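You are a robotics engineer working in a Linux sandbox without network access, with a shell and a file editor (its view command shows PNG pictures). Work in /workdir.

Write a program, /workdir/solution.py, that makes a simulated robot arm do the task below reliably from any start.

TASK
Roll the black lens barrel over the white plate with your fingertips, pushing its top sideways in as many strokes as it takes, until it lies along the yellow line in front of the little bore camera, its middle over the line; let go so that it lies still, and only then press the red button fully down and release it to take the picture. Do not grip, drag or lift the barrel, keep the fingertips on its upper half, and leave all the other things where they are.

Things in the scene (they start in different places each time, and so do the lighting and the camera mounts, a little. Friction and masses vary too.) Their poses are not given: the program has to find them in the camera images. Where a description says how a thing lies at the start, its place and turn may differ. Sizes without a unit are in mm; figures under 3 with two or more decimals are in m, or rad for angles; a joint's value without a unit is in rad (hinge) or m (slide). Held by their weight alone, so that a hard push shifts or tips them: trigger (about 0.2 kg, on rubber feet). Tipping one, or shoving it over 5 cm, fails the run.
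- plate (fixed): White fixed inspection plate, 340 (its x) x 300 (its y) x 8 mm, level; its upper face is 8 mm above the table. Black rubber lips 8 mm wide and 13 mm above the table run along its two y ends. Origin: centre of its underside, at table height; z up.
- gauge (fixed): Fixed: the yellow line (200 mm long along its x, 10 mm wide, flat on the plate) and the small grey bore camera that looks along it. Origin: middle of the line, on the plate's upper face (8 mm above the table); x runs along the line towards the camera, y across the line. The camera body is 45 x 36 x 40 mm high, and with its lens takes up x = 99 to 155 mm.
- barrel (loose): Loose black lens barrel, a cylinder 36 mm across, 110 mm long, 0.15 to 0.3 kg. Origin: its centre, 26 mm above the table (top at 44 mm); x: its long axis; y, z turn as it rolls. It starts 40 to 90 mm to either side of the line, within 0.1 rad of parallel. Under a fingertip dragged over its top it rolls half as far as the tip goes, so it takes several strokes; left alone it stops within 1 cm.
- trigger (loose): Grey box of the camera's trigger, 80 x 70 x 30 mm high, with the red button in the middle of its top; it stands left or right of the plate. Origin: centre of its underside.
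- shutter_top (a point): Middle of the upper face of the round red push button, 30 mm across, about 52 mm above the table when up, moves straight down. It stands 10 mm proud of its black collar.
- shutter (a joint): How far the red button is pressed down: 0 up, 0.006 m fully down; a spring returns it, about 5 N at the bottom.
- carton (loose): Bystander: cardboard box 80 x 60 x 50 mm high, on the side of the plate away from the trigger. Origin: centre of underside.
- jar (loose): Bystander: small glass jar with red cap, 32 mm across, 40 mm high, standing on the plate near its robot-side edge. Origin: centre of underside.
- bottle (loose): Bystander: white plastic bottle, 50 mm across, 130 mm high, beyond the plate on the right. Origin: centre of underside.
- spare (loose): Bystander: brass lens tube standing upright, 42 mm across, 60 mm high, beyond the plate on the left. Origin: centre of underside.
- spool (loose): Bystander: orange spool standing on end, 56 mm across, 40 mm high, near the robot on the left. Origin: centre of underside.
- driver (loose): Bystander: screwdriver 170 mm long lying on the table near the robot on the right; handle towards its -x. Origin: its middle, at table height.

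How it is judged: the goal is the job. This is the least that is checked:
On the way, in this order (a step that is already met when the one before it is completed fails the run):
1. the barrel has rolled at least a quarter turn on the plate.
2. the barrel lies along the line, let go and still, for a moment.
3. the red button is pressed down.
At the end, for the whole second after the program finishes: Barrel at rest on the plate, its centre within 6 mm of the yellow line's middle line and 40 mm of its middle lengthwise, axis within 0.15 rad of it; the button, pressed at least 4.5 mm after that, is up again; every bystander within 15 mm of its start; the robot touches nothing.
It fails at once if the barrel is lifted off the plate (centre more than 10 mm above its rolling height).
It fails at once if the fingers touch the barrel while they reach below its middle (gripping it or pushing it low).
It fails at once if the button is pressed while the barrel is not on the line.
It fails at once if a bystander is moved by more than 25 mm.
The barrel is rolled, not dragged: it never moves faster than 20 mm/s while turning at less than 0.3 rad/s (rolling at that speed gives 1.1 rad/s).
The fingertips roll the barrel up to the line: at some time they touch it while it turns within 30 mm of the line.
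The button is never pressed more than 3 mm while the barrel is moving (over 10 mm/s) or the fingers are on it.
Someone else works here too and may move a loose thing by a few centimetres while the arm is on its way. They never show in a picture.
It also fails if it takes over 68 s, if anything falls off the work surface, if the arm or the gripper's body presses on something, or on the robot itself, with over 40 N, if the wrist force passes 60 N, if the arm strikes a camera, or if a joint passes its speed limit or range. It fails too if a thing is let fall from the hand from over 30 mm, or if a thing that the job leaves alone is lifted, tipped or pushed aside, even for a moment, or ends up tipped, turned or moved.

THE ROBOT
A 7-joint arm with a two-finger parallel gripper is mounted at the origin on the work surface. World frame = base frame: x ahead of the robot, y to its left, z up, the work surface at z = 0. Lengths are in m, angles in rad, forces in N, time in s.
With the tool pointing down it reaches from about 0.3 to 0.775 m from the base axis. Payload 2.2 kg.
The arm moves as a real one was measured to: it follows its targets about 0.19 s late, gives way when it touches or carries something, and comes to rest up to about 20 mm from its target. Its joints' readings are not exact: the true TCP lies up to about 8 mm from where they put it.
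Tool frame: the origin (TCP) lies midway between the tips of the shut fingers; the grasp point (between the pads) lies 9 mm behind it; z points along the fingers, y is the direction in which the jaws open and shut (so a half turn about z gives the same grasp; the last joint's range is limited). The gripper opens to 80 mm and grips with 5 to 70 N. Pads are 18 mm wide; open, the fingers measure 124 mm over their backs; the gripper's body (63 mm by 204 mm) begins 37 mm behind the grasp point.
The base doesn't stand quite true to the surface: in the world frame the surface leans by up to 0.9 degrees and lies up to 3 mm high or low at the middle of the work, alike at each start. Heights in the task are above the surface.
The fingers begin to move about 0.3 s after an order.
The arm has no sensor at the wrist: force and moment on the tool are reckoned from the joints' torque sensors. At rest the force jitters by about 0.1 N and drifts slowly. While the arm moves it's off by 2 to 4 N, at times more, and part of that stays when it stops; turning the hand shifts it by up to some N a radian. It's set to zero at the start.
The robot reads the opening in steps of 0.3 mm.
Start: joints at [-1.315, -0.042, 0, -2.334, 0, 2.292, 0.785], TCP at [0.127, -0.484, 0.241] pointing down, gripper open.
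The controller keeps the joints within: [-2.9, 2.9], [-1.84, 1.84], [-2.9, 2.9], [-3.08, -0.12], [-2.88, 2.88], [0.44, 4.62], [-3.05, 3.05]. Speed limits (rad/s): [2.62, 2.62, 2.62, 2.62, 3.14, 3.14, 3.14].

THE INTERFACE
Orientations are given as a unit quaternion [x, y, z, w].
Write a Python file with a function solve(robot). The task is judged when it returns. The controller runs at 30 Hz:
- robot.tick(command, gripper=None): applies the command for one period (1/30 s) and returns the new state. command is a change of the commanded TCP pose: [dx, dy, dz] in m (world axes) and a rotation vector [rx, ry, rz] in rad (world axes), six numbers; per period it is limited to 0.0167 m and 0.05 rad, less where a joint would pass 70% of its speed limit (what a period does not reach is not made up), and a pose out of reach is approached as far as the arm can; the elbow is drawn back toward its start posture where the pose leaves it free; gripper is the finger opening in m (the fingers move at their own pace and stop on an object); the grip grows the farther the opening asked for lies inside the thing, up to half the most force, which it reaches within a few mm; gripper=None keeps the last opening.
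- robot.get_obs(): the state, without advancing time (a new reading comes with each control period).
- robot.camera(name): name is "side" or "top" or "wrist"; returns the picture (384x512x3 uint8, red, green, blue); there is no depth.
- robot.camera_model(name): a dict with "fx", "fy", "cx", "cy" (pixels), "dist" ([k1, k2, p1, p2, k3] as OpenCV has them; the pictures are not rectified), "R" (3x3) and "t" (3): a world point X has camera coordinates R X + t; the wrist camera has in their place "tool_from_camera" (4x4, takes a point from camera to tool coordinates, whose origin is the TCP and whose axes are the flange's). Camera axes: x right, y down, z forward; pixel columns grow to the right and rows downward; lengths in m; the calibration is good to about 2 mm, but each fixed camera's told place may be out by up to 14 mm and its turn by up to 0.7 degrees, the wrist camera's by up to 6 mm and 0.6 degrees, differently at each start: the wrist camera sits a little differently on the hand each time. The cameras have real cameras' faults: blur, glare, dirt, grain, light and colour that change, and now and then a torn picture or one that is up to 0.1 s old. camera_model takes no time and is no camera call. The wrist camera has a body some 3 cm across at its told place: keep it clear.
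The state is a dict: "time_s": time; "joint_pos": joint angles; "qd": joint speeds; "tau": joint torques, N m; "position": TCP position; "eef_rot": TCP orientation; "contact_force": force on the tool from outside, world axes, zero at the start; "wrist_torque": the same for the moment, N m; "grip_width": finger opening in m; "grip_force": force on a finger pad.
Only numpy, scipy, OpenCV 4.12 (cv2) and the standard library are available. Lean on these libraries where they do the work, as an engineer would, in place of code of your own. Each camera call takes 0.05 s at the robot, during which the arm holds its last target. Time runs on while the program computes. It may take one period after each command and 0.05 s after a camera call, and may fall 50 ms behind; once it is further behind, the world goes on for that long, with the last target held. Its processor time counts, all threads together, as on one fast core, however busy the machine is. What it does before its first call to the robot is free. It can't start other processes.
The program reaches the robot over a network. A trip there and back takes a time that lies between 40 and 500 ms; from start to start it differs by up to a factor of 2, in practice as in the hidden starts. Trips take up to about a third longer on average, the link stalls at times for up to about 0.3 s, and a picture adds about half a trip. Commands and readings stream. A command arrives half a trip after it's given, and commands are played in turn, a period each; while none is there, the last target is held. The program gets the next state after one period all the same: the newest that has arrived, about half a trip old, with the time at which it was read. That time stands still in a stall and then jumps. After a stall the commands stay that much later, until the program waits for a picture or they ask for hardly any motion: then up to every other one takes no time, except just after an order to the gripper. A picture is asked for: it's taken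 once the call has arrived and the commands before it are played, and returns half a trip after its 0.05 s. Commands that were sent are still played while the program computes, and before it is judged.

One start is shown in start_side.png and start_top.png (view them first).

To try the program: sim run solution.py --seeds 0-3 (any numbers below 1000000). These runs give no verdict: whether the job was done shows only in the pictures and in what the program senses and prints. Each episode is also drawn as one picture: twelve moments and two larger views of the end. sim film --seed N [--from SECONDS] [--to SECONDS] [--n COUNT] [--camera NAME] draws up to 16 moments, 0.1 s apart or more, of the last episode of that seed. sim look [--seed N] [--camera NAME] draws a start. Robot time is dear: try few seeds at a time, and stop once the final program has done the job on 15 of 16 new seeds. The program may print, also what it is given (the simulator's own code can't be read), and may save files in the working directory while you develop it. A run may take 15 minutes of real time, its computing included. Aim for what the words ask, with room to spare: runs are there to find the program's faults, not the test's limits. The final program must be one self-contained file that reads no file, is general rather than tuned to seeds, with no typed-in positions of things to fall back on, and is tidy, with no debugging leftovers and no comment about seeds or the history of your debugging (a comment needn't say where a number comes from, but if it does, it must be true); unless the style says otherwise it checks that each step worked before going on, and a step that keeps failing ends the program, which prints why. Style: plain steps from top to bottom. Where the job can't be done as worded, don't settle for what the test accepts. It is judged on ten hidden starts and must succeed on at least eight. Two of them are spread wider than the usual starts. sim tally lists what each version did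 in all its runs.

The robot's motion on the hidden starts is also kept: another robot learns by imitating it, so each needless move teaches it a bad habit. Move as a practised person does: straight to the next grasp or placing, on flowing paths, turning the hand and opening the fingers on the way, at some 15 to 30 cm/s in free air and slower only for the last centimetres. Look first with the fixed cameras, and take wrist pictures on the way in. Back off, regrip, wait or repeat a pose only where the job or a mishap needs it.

View /workdir/start_side.png

View /workdir/start_top.png

```bash
cd /workdir; ls -la; sim --help; sim run --help; sim look --help; sim film --help; nproc; python3 -c "import cv2,scipy,matplotlib;print(cv2.__version__)"
```

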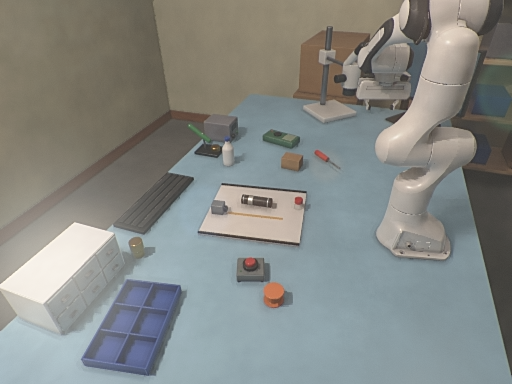

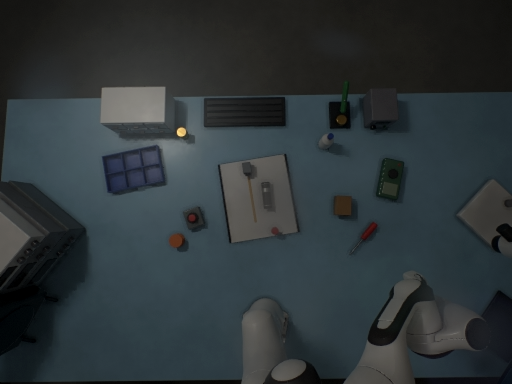

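```text
total 420
drwxr-xr-x  3 agent agent   4096 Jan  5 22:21 .
drwxr-xr-x 23 root  root    4096 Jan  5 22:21 ..
drwxr-xr-x  2 agent agent   4096 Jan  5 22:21 pics
-rw-r--r--  1 agent agent 232896 Jan  1  1970 start_side.png
-rw-r--r--  1 agent agent 182760 Jan  1  1970 start_top.png
usage: sim [-h] {run,look,film,tally} ...

positional arguments:
  {run,look,film,tally}

options:
  -h, --help            show this help message and exit
usage: sim run [-h] [--seeds SEEDS] [--film] program

positional arguments:
  program

options:
  -h, --help     show this help message and exit
  --seeds SEEDS
  --film
usage: sim look [-h] [--seed SEED] [--camera CAMERA]

options:
  -h, --help       show this help message and exit
  --seed SEED
  --camera CAMERA
usage: sim film [-h] [--seed SEED] [--from START] [--to STOP] [--n N]
                [--camera CAMERA]

options:
  -h, --help       show this help message and exit
  --seed SEED
  --from START
  --to STOP
  --n N
  --camera CAMERA
4
Traceback (most recent call last):
  File "<string>", line 1, in <module>
    import cv2,scipy,matplotlib;print(cv2.__version__)
    ^^^^^^^^^^^^^^^^^^^^^^^^^^^
ModuleNotFoundError: No module named 'matplotlib'
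```

```bash
cd /workdir; sim look --seed 1 --camera top; sim look --seed 1 --camera wrist; sim look --seed 2; ls pics; sim tally
mkdir -p d; cat > probe0.py <<'E'
import numpy as np, cv2, pickle,os
def solve(robot):
    o=robot.get_obs(); print(o)
    M={n:robot.camera_model(n) for n in('top','side','wrist')}
    print(M)
    I={}
    for n in M:
        I[n]=robot.camera(n); print(robot.get_obs()['time_s'])
    k=len(os.listdir('d'))
    pickle.dump((o,M,I),open('d/s_%d.pkl'%(abs(M['top']['t'][0])*1e7),'wb'))
E
sim run probe0.py --seeds 0; ls d pics
```

```text
picture: /workdir/pics/look_1.png
picture: /workdir/pics/look_2.png
picture: /workdir/pics/look_3.png
look_1.png
look_2.png
look_3.png
no runs yet
seed 0: ran (1.92 s)
  peaks (forces smoothed over 0.04 s; joint_speed as a share of its limit): {'wrist_N': 0.05, 'joint_speed': 0.0}
  printed:
    {'time_s': 0.0, 'joint_pos': array([-1.31511439e+00, -3.78911742e-02,  1.27152246e-04, -2.33348418e+00,
           -1.50143146e-05,  2.29240939e+00,  7.85426869e-01]), 'qd': array([-0.00066742,  0.00036521, -0.00022164,  0.00081543,  0.00055849,
            0.00124232,  0.00027119]), 'tau': array([ -0.22548877, -27.27844869,  -0.26491231,  20.9651141 ,
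             0.47360019,   2.34541504,  -0.09464503]), 'position': array([ 0.12649778, -0.48367522,  0.23959617]), 'eef_rot': array([ 0.79151933, -0.61114206, -0.00126488, -0.00096643]), 'contact_force': array([0., 0., 0.]), 'wrist_torque': array([-0.00386004, -0.00249682, -0.00580612]), 'grip_force': 0.0, 'grip_width': 0.080556}
    {'top': {'fx': 281.38666666666666, 'fy': 281.38666666666666, 'cx': 259.21200000000005, 'cy': 188.0546666666667, 'dist': array([0., 0., 0., 0., 0.]), 'R': array([[-1.30419108e-02, -9.99914596e-01,  8.42071930e-04],
           [-9.94945398e-01,  1.28932315e-02, -9.95862463e-02],
           [ 9.95668843e-02, -2.13661053e-03, -9.95028578e-01]]), 't': array([-0.00122047,  0.52567386,  1.15582156])}, 'side': {'fx': 348.048, 'fy': 347.568, 'cx': 253.94, 'cy': 191.628, 'dist': array([-0.05533,  0.06123, -0.00026,  0.00124, -0.02078]), 'R': array([[-0.927982  , -0.37243755,  0.01181861],
           [-0.22509518,  0.53501681, -0.81430287],
           [ 0.29695382, -0.75831872, -0.58031987]]), 't': array([0.4776329 , 0.16081899, 1.1009221 ])}, 'wrist': {'fx': 344.65066666666667, 'fy': 345.1413333333333, 'cx': 255.5, 'cy': 191.5, 'dist': array([-0.06062,  0.06   ,  0.     ,  0.     ,  0.     ]), 'tool_from_camera': array([[ 6.83873624e-04, -9.28196633e-01, -3.72089429e-01,
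             8.24451225e-02],
           [ 9.99999198e-01,  1.03127019e-03, -7.34631043e-04,
             2.60876934e-03],
           [ 1.06560680e-03, -3.72088628e-01,  9.28196594e-01,
            -9.12345586e-02],
           [ 0.00000000e+00,  0.00000000e+00,  0.00000000e+00,
             1.00000000e+00]])}}
    0.1417
    0.3583
    0.5667
1 run
d:
s_12204.pkl

pics:
look_1.png
look_2.png
look_3.png
```

View /workdir/pics/look_1.png

View /workdir/pics/look_2.png

View /workdir/pics/look_3.png

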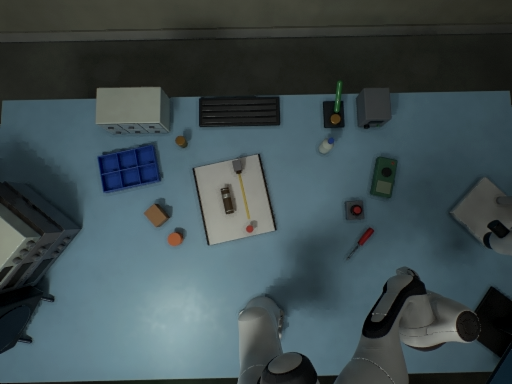

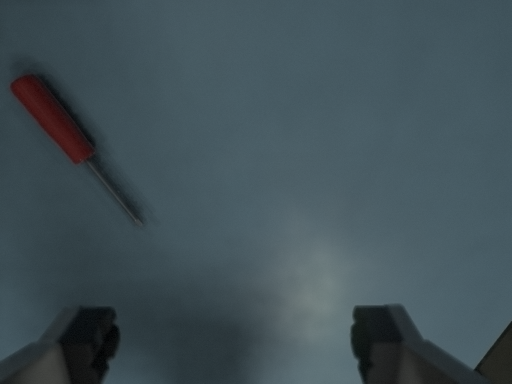

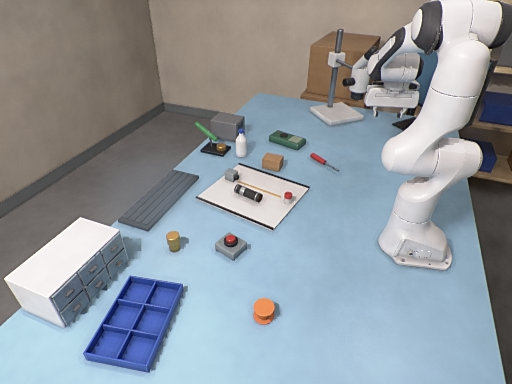

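```bash
cd /workdir; mkdir -p L; for s in $(seq 0 23); do for c in top side; do p=$(sim look --seed $s --camera $c | awk '{print $2}'); cp $p L/${c}_$s.png; done; done; sim tally
cat > mont.py <<'E'
import cv2,numpy as np
def mont(ims,n,f):
    ims=list(ims)
    while len(ims)%n: ims.append(np.zeros_like(ims[0]))
    cv2.imwrite(f,np.vstack([np.hstack(ims[i:i+n]) for i in range(0,len(ims),n)]))
E
python3 -c "
from mont import *
mont([cv2.resize(cv2.imread(f'L/top_{s}.png')[115:285,120:400],None,fx=1.7,fy=1.7,interpolation=cv2.INTER_CUBIC) for s in range(24)],4,'m.png')
mont([cv2.resize(cv2.imread(f'L/side_{s}.png')[125:325,120:400],None,fx=1.6,fy=1.6,interpolation=cv2.INTER_CUBIC) for s in range(20)],4,'m2.png')"
```

View /workdir/m.png

View /workdir/m2.png

```text
version 1, probe0.py: 1 runs, on seeds 0; peak wrist force 0 N, highest fall 0 mm, largest shift of a thing to be left alone 0 mm
The program as it stands hasn't run.
```

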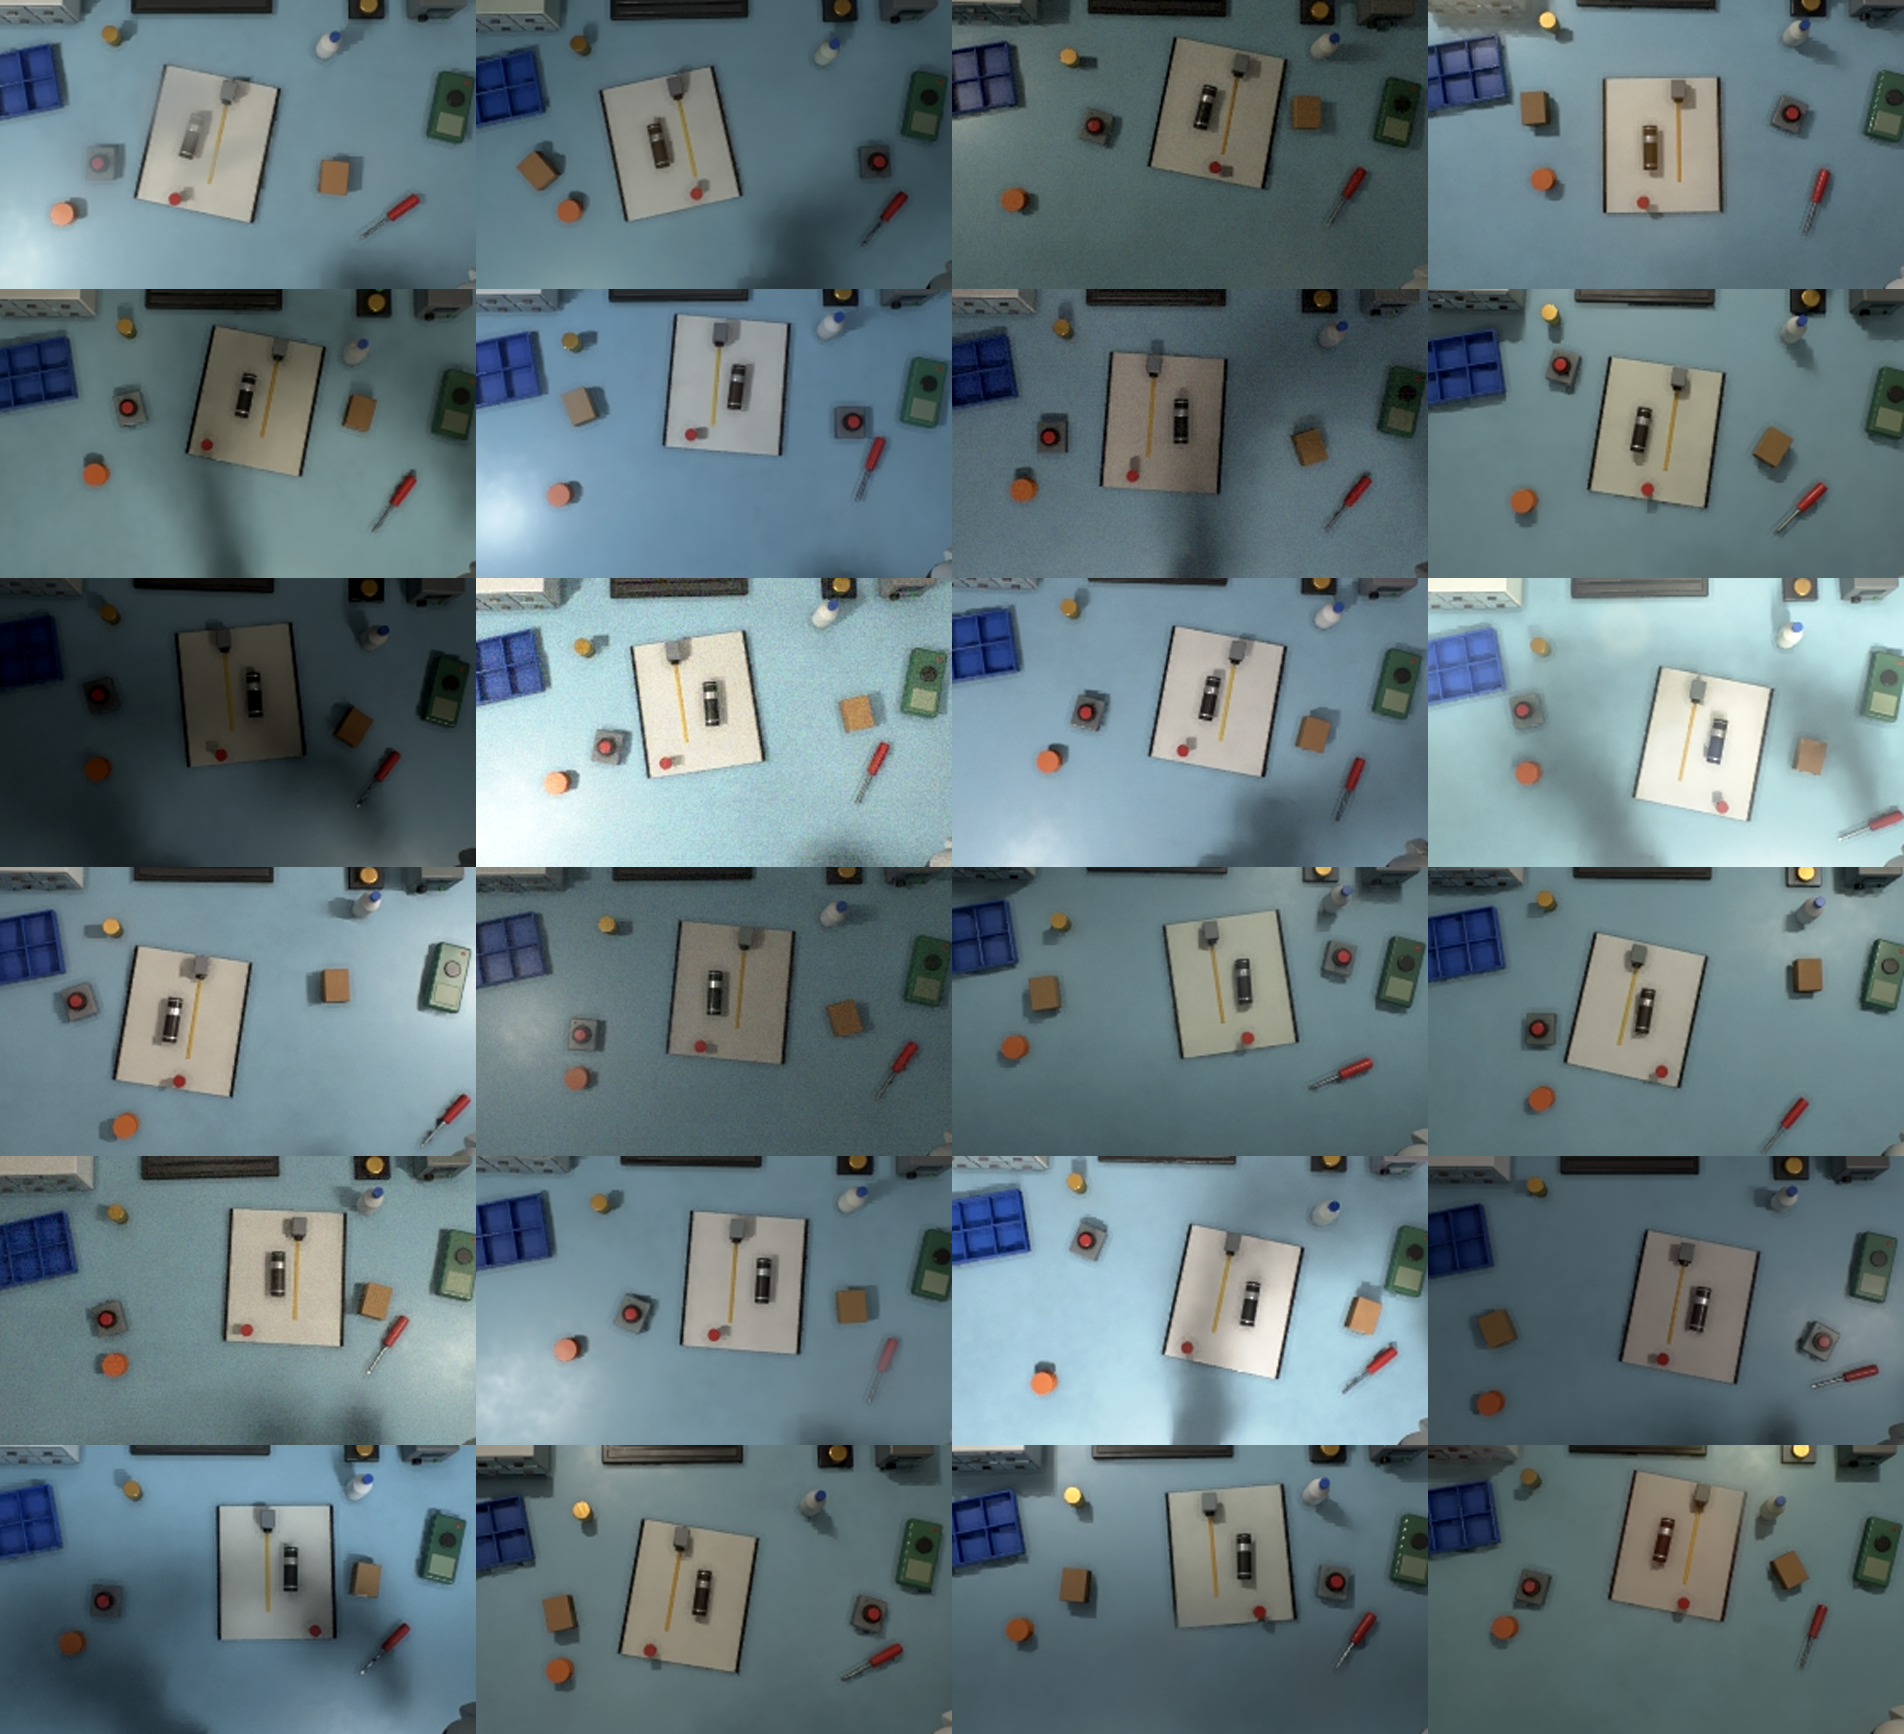

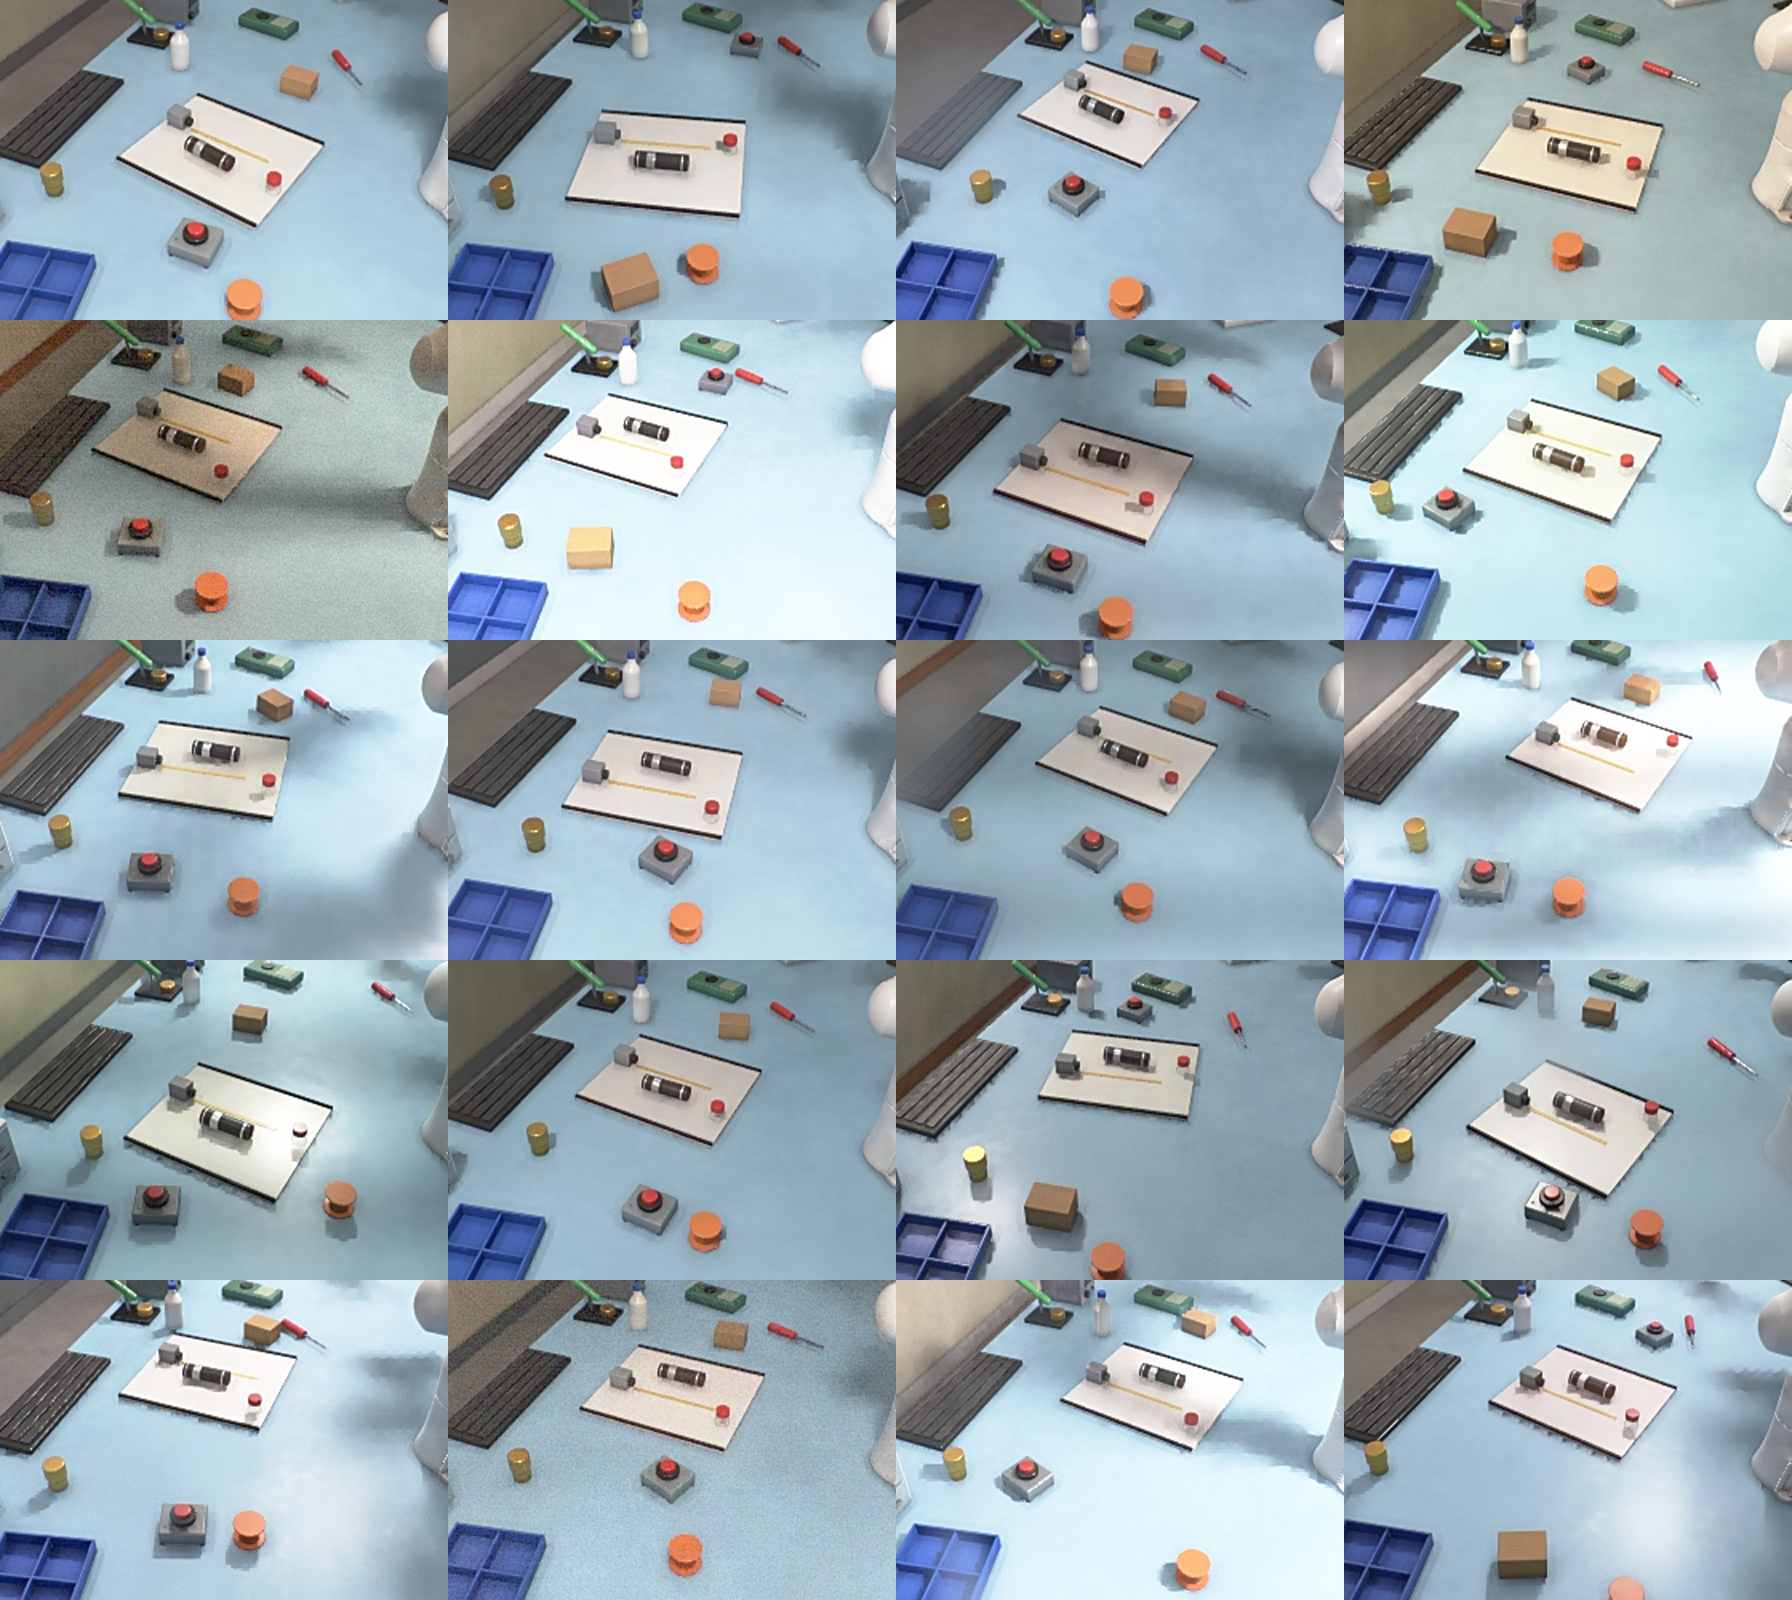

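```bash
cd /workdir; cat > vis.py <<'E'
import cv2
import numpy as np
from scipy.spatial.transform import Rotation

PLATE_Z = 0.008
RADIUS = 0.018
LENGTH = 0.110
AXIS_Z = PLATE_Z + RADIUS
TOP_Z = AXIS_Z + RADIUS
BUTTON_Z = 0.052

def axes(yaw):
    """Columns: the level unit vectors along and across a heading."""
    return np.array([[np.cos(yaw), -np.sin(yaw)], [np.sin(yaw), np.cos(yaw)]])

class View:
    """A picture together with the pose of the camera that took it."""
    def __init__(self, image, model, R, t):
        self.image = image
        self.K = np.array([[model["fx"], 0, model["cx"]], [0, model["fy"], model["cy"]], [0, 0, 1]])
        self.dist = np.asarray(model["dist"], float)
        self.R, self.t = np.asarray(R), np.asarray(t)
        self.eye = -self.R.T @ self.t

    def plan(self, centre, yaw, z, half, step):
        n = np.round(np.array(half) / step).astype(int)
        A = axes(yaw)
        to_world = np.column_stack([A * step, centre - A @ (n * step)])
        H = self.R @ np.vstack([to_world, [0, 0, z]])
        H[:, 2] += self.t
        u, v = cv2.initUndistortRectifyMap(self.K, self.dist, np.linalg.inv(H), np.eye(3), tuple(2 * n + 1), cv2.CV_32FC1)
        plan = cv2.remap(self.image, u, v, cv2.INTER_LINEAR, borderMode=cv2.BORDER_REPLICATE)
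        seen = (u > 1) & (u < 510) & (v > 1) & (v < 382)
        return np.log(plan.astype(np.float32) + 12), seen, to_world

def yellowness(p): return (p[..., 0] + p[..., 1]) / 2 - p[..., 2]
def redness(p): return p[..., 0] - np.maximum(p[..., 1], p[..., 2])

def ridge(f, length, width, gap):
    m = cv2.blur(f, (length, width))
    return m - np.maximum(np.roll(m, gap, 0), np.roll(m, -gap, 0))

def peak(score, to_world):
    _, best, _, (u, v) = cv2.minMaxLoc(score)
    return best, to_world @ [u, v, 1]

def find_line(top):
    found = []
    for yaw in np.arange(-0.7, 0.71, 0.04):
        p, _, W = top.plan(np.array([0.53, 0]), yaw, PLATE_Z, (0.32, 0.32), 0.004)
        y = np.clip(ridge(yellowness(p), 5, 1, 3), -0.05, 0.25)
        found.append((*peak(cv2.blur(y, (49, 3), borderType=cv2.BORDER_CONSTANT), W), yaw))
    return max(found, key=lambda f: f[0])

def find_barrel(top, c, yaw):
    p, _, W = top.plan(c, yaw, AXIS_Z, (0.12, 0.18), 0.002)
    s = cv2.blur(ridge(-p.mean(2), 5, 13, 17), (55, 1))
    s[:20] = s[-20:] = s[:, :30] = s[:, -30:] = 0
    return peak(s, W)

def disc(inner, outer, step):
    n = int(outer / step)
    r = np.hypot(*np.mgrid[-n:n + 1, -n:n + 1]) * step
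    k = ((r >= inner) & (r <= outer)).astype(np.float32)
    return k / k.sum()

def button_score(view, centre, half, step):
    p, seen, W = view.plan(centre, 0, BUTTON_Z - 0.003, half, step)
    red = cv2.GaussianBlur(p[..., 0] - p[..., 1], (0, 0), 0.003 / step)
    spot = cv2.filter2D(red, -1, disc(0, 0.012, step)) - cv2.dilate(red, (disc(0.029, 0.034, step) > 0).astype(np.uint8))
    collar = cv2.filter2D(p[..., 0], -1, disc(0, 0.012, step)) - cv2.filter2D(p[..., 0], -1, disc(0.018, 0.028, step))
    return np.sqrt(np.clip(spot, 0, None) * np.clip(collar, 0, None)) * seen, W, p
E
cat > t1.py <<'E'
from vis import *; from mont import *; import pickle,time
o,M,I=pickle.load(open('d/s_12204.pkl','rb'))
out=[]
for s in range(24):
    V={n:View(cv2.imread(f'L/{n}_{s}.png')[...,::-1].copy(),M[n],M[n]['R'],M[n]['t']) for n in('top','side')}
    t=time.time()
    sc,c,yaw=find_line(V['top']); sb,b=find_barrel(V['top'],c,yaw)
    txt=''
    for n in V:
        S,W,p=button_score(V[n],np.array([.52,0]),(.3,.55),.004)
        for k in range(3):
            _,v,_,(u,w)=cv2.minMaxLoc(S); q=p[w-2:w+3,u-2:u+3].mean((0,1)); txt+=' %.2f(%.2f %.2f h%.2f)'%(v,*(W@[u,w,1]),(q[1]-q[2])); cv2.circle(S,(u,w),10,0,-1)
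        txt+=' |'
    print(s,'%.2f'%sc,c.round(3),'%.2f %.2f'%(yaw,sb),(axes(yaw).T@(b-c)).round(3),txt,'%.2f'%(time.time()-t))
E
python3 t1.py
```

```text
0 0.12 [0.478 0.044] -0.22 0.45 [-0.054 -0.13 ]  0.34(0.82 -0.34 h0.64) 0.29(0.75 0.30 h0.61) 0.26(0.44 0.33 h-0.04) | 0.69(0.41 0.34 h0.04) 0.18(0.73 0.31 h0.50) 0.11(0.78 -0.27 h0.41) | 0.05
1 0.20 [0.5   0.059] 0.22 0.80 [-0.008  0.068]  0.89(0.43 -0.40 h0.03) 0.43(0.81 -0.33 h0.64) 0.30(0.73 0.32 h0.61) | 0.47(0.43 -0.40 h-0.02) 0.15(0.79 -0.27 h0.36) 0.15(0.34 0.04 h-0.01) | 0.04
2 0.19 [ 0.55  -0.111] -0.22 0.93 [0.004 0.06 ]  0.72(0.52 0.22 h0.14) 0.44(0.70 0.28 h0.68) 0.26(0.80 -0.34 h0.78) | 0.61(0.49 0.25 h0.00) 0.18(0.66 0.30 h0.40) 0.10(0.78 -0.26 h0.41) | 0.05
3 0.20 [ 0.487 -0.041] 0.02 0.73 [-0.018  0.066]  0.82(0.55 -0.32 h0.07) 0.46(0.82 -0.37 h0.62) 0.35(0.79 0.28 h0.56) | 0.43(0.53 -0.22 h0.06) 0.15(0.79 -0.23 h0.45) 0.15(0.75 0.34 h0.57) | 0.04
4 0.21 [ 0.567 -0.09 ] -0.22 0.93 [-0.01   0.062]  0.78(0.54 0.26 h0.12) 0.39(0.80 -0.36 h0.85) 0.36(0.74 0.26 h0.76) | 0.60(0.53 0.32 h0.11) 0.18(0.74 0.34 h0.44) 0.08(0.82 -0.24 h0.58) | 0.04
5 0.20 [ 0.601 -0.015] -0.10 0.80 [-0.004 -0.056]  0.84(0.50 -0.35 h-0.04) 0.48(0.82 -0.33 h0.53) 0.29(0.71 0.34 h0.51) | 0.50(0.48 -0.28 h-0.01) 0.12(0.78 -0.22 h0.41) 0.10(0.66 0.38 h0.48) | 0.04
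6 0.21 [0.519 0.089] -0.06 0.98 [-0.006 -0.078]  0.92(0.47 0.33 h0.07) 0.35(0.74 0.30 h0.71) 0.19(0.80 -0.34 h0.88) | 0.64(0.46 0.37 h0.02) 0.17(0.79 -0.23 h0.43) 0.12(0.36 0.18 h0.02) | 0.04
7 0.20 [ 0.486 -0.022] -0.14 0.96 [-0.012  0.072]  0.83(0.65 0.25 h0.11) 0.39(0.78 0.28 h0.64) 0.26(0.34 0.04 h0.13) | 0.54(0.63 0.28 h0.05) 0.22(0.76 0.31 h0.48) 0.14(0.36 0.05 h0.08) | 0.04
8 0.21 [0.553 0.014] 0.10 1.03 [-0.012 -0.06 ]  1.19(0.55 0.33 h0.02) 0.45(0.80 -0.34 h0.97) 0.35(0.75 0.30 h0.93) | 0.62(0.50 0.35 h0.01) 0.17(0.36 0.05 h0.00) 0.16(0.69 0.33 h0.45) | 0.04
9 0.20 [0.528 0.072] 0.14 0.68 [-0.014 -0.08 ]  0.53(0.42 0.25 h0.06) 0.28(0.66 0.31 h0.67) 0.21(0.81 -0.34 h0.60) | 0.59(0.40 0.28 h0.02) 0.17(0.78 -0.28 h0.35) 0.13(0.64 0.32 h0.43) | 0.04
10 0.19 [ 0.528 -0.102] -0.22 0.89 [-0.     0.042]  0.78(0.50 0.24 h0.03) 0.42(0.82 -0.34 h0.59) 0.33(0.76 0.28 h0.62) | 0.59(0.44 0.27 h0.01) 0.19(0.78 -0.26 h0.24) 0.16(0.70 0.31 h0.41) | 0.04
11 0.14 [ 0.433 -0.064] -0.18 0.54 [ 0.01  -0.066]  0.46(0.51 0.34 h0.02) 0.27(0.80 -0.35 h0.43) 0.20(0.67 0.30 h0.37) | 0.55(0.50 0.37 h0.02) 0.18(0.67 0.33 h0.46) 0.15(0.29 -0.14 h0.05) | 0.04
12 0.18 [0.463 0.102] -0.18 0.69 [-0.014  0.056]  0.68(0.51 0.38 h0.06) 0.42(0.69 0.30 h0.59) 0.37(0.22 0.26 hnan) | 0.48(0.48 0.37 h0.04) 0.22(0.65 0.28 h0.49) 0.11(0.79 -0.32 h0.38) | 0.04
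13 0.19 [ 0.534 -0.077] -0.10 0.65 [-0.018  0.056]  0.41(0.82 -0.34 h0.55) 0.38(0.42 0.31 h0.03) 0.37(0.69 0.25 h0.56) | 0.68(0.40 0.35 h0.02) 0.18(0.77 -0.26 h0.41) 0.18(0.66 0.28 h0.49) | 0.04
14 0.18 [ 0.545 -0.079] 0.14 0.70 [-0.008 -0.06 ]  0.70(0.60 -0.38 h0.03) 0.43(0.82 -0.34 h0.47) 0.38(0.70 0.31 h0.63) | 0.40(0.58 -0.32 h-0.02) 0.23(0.77 -0.24 h0.37) 0.11(0.39 -0.09 h0.04) | 0.04
15 0.21 [0.496 0.086] -0.22 0.85 [-0.01  -0.042]  0.80(0.44 0.30 h0.10) 0.38(0.76 0.28 h0.67) 0.29(0.82 -0.36 h0.59) | 0.34(0.30 0.04 h0.02) 0.30(0.39 0.34 h0.04) 0.23(0.77 -0.29 h0.26) | 0.04
16 0.20 [ 0.529 -0.156] -0.06 0.77 [0.01  0.054]  0.82(0.44 0.31 h0.04) 0.31(0.69 0.29 h0.68) 0.20(0.80 -0.35 h0.67) | 0.46(0.43 0.35 h-0.01) 0.22(0.70 0.34 h0.48) 0.16(0.82 -0.27 h0.38) | 0.04
17 0.19 [ 0.524 -0.056] -0.10 0.90 [ 0.008 -0.08 ]  0.67(0.44 0.19 h0.04) 0.36(0.72 0.27 h0.61) 0.35(0.82 -0.37 h0.67) | 0.68(0.42 0.22 h0.07) 0.17(0.68 0.31 h0.47) 0.13(0.80 -0.28 h0.39) | 0.04
18 0.18 [ 0.494 -0.086] -0.22 0.88 [-0.01  -0.074]  0.71(0.63 0.24 h0.04) 0.45(0.82 -0.36 h0.57) 0.32(0.77 0.27 h0.62) | 0.55(0.57 0.29 h0.01) 0.18(0.72 0.31 h0.44) 0.17(0.78 -0.27 h0.34) | 0.03
19 0.18 [ 0.471 -0.034] -0.18 0.74 [-0.006 -0.054]  0.38(0.37 -0.38 h0.03) 0.37(0.76 0.31 h0.67) 0.28(0.80 -0.33 h0.65) | 0.24(0.77 0.32 h0.49) 0.21(0.39 -0.37 h-0.07) 0.16(0.80 -0.28 h0.38) | 0.04
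20 0.20 [ 0.52  -0.084] -0.02 0.91 [ 0.008 -0.054]  0.87(0.45 0.32 h-0.03) 0.48(0.82 -0.33 h0.50) 0.32(0.72 0.25 h0.55) | 0.62(0.43 0.31 h0.03) 0.37(0.37 -0.22 h0.02) 0.16(0.82 -0.31 h0.38) | 0.04
21 0.18 [0.478 0.092] -0.14 1.04 [-0.002 -0.074]  0.81(0.41 -0.39 h0.10) 0.41(0.67 0.31 h0.65) 0.24(0.80 -0.32 h0.76) | 0.37(0.41 -0.34 h-0.02) 0.16(0.65 0.33 h0.45) 0.13(0.77 -0.23 h0.32) | 0.04
22 0.17 [ 0.567 -0.067] 0.02 0.92 [-0.014 -0.08 ]  0.90(0.49 -0.36 h0.08) 0.44(0.82 -0.36 h0.65) 0.30(0.71 0.28 h0.59) | 0.44(0.48 -0.31 h-0.03) 0.17(0.68 0.31 h0.49) 0.14(0.79 -0.26 h0.39) | 0.04
23 0.19 [ 0.599 -0.077] -0.22 0.86 [-0.018  0.072]  0.68(0.49 0.32 h0.13) 0.32(0.76 0.32 h0.53) 0.29(0.82 -0.35 h0.62) | 0.44(0.46 0.32 h0.01) 0.12(0.65 -0.55 hnan) 0.09(0.56 0.54 h-0.20) | 0.04
/workdir/t1.py:12: RuntimeWarning: Mean of empty slice.
  _,v,_,(u,w)=cv2.minMaxLoc(S); q=p[w-2:w+3,u-2:u+3].mean((0,1)); txt+=' %.2f(%.2f %.2f h%.2f)'%(v,*(W@[u,w,1]),(q[1]-q[2])); cv2.circle(S,(u,w),10,0,-1)
numpy/_core/_methods.py:136: RuntimeWarning: invalid value encountered in divide
  ret = um.true_divide(
```

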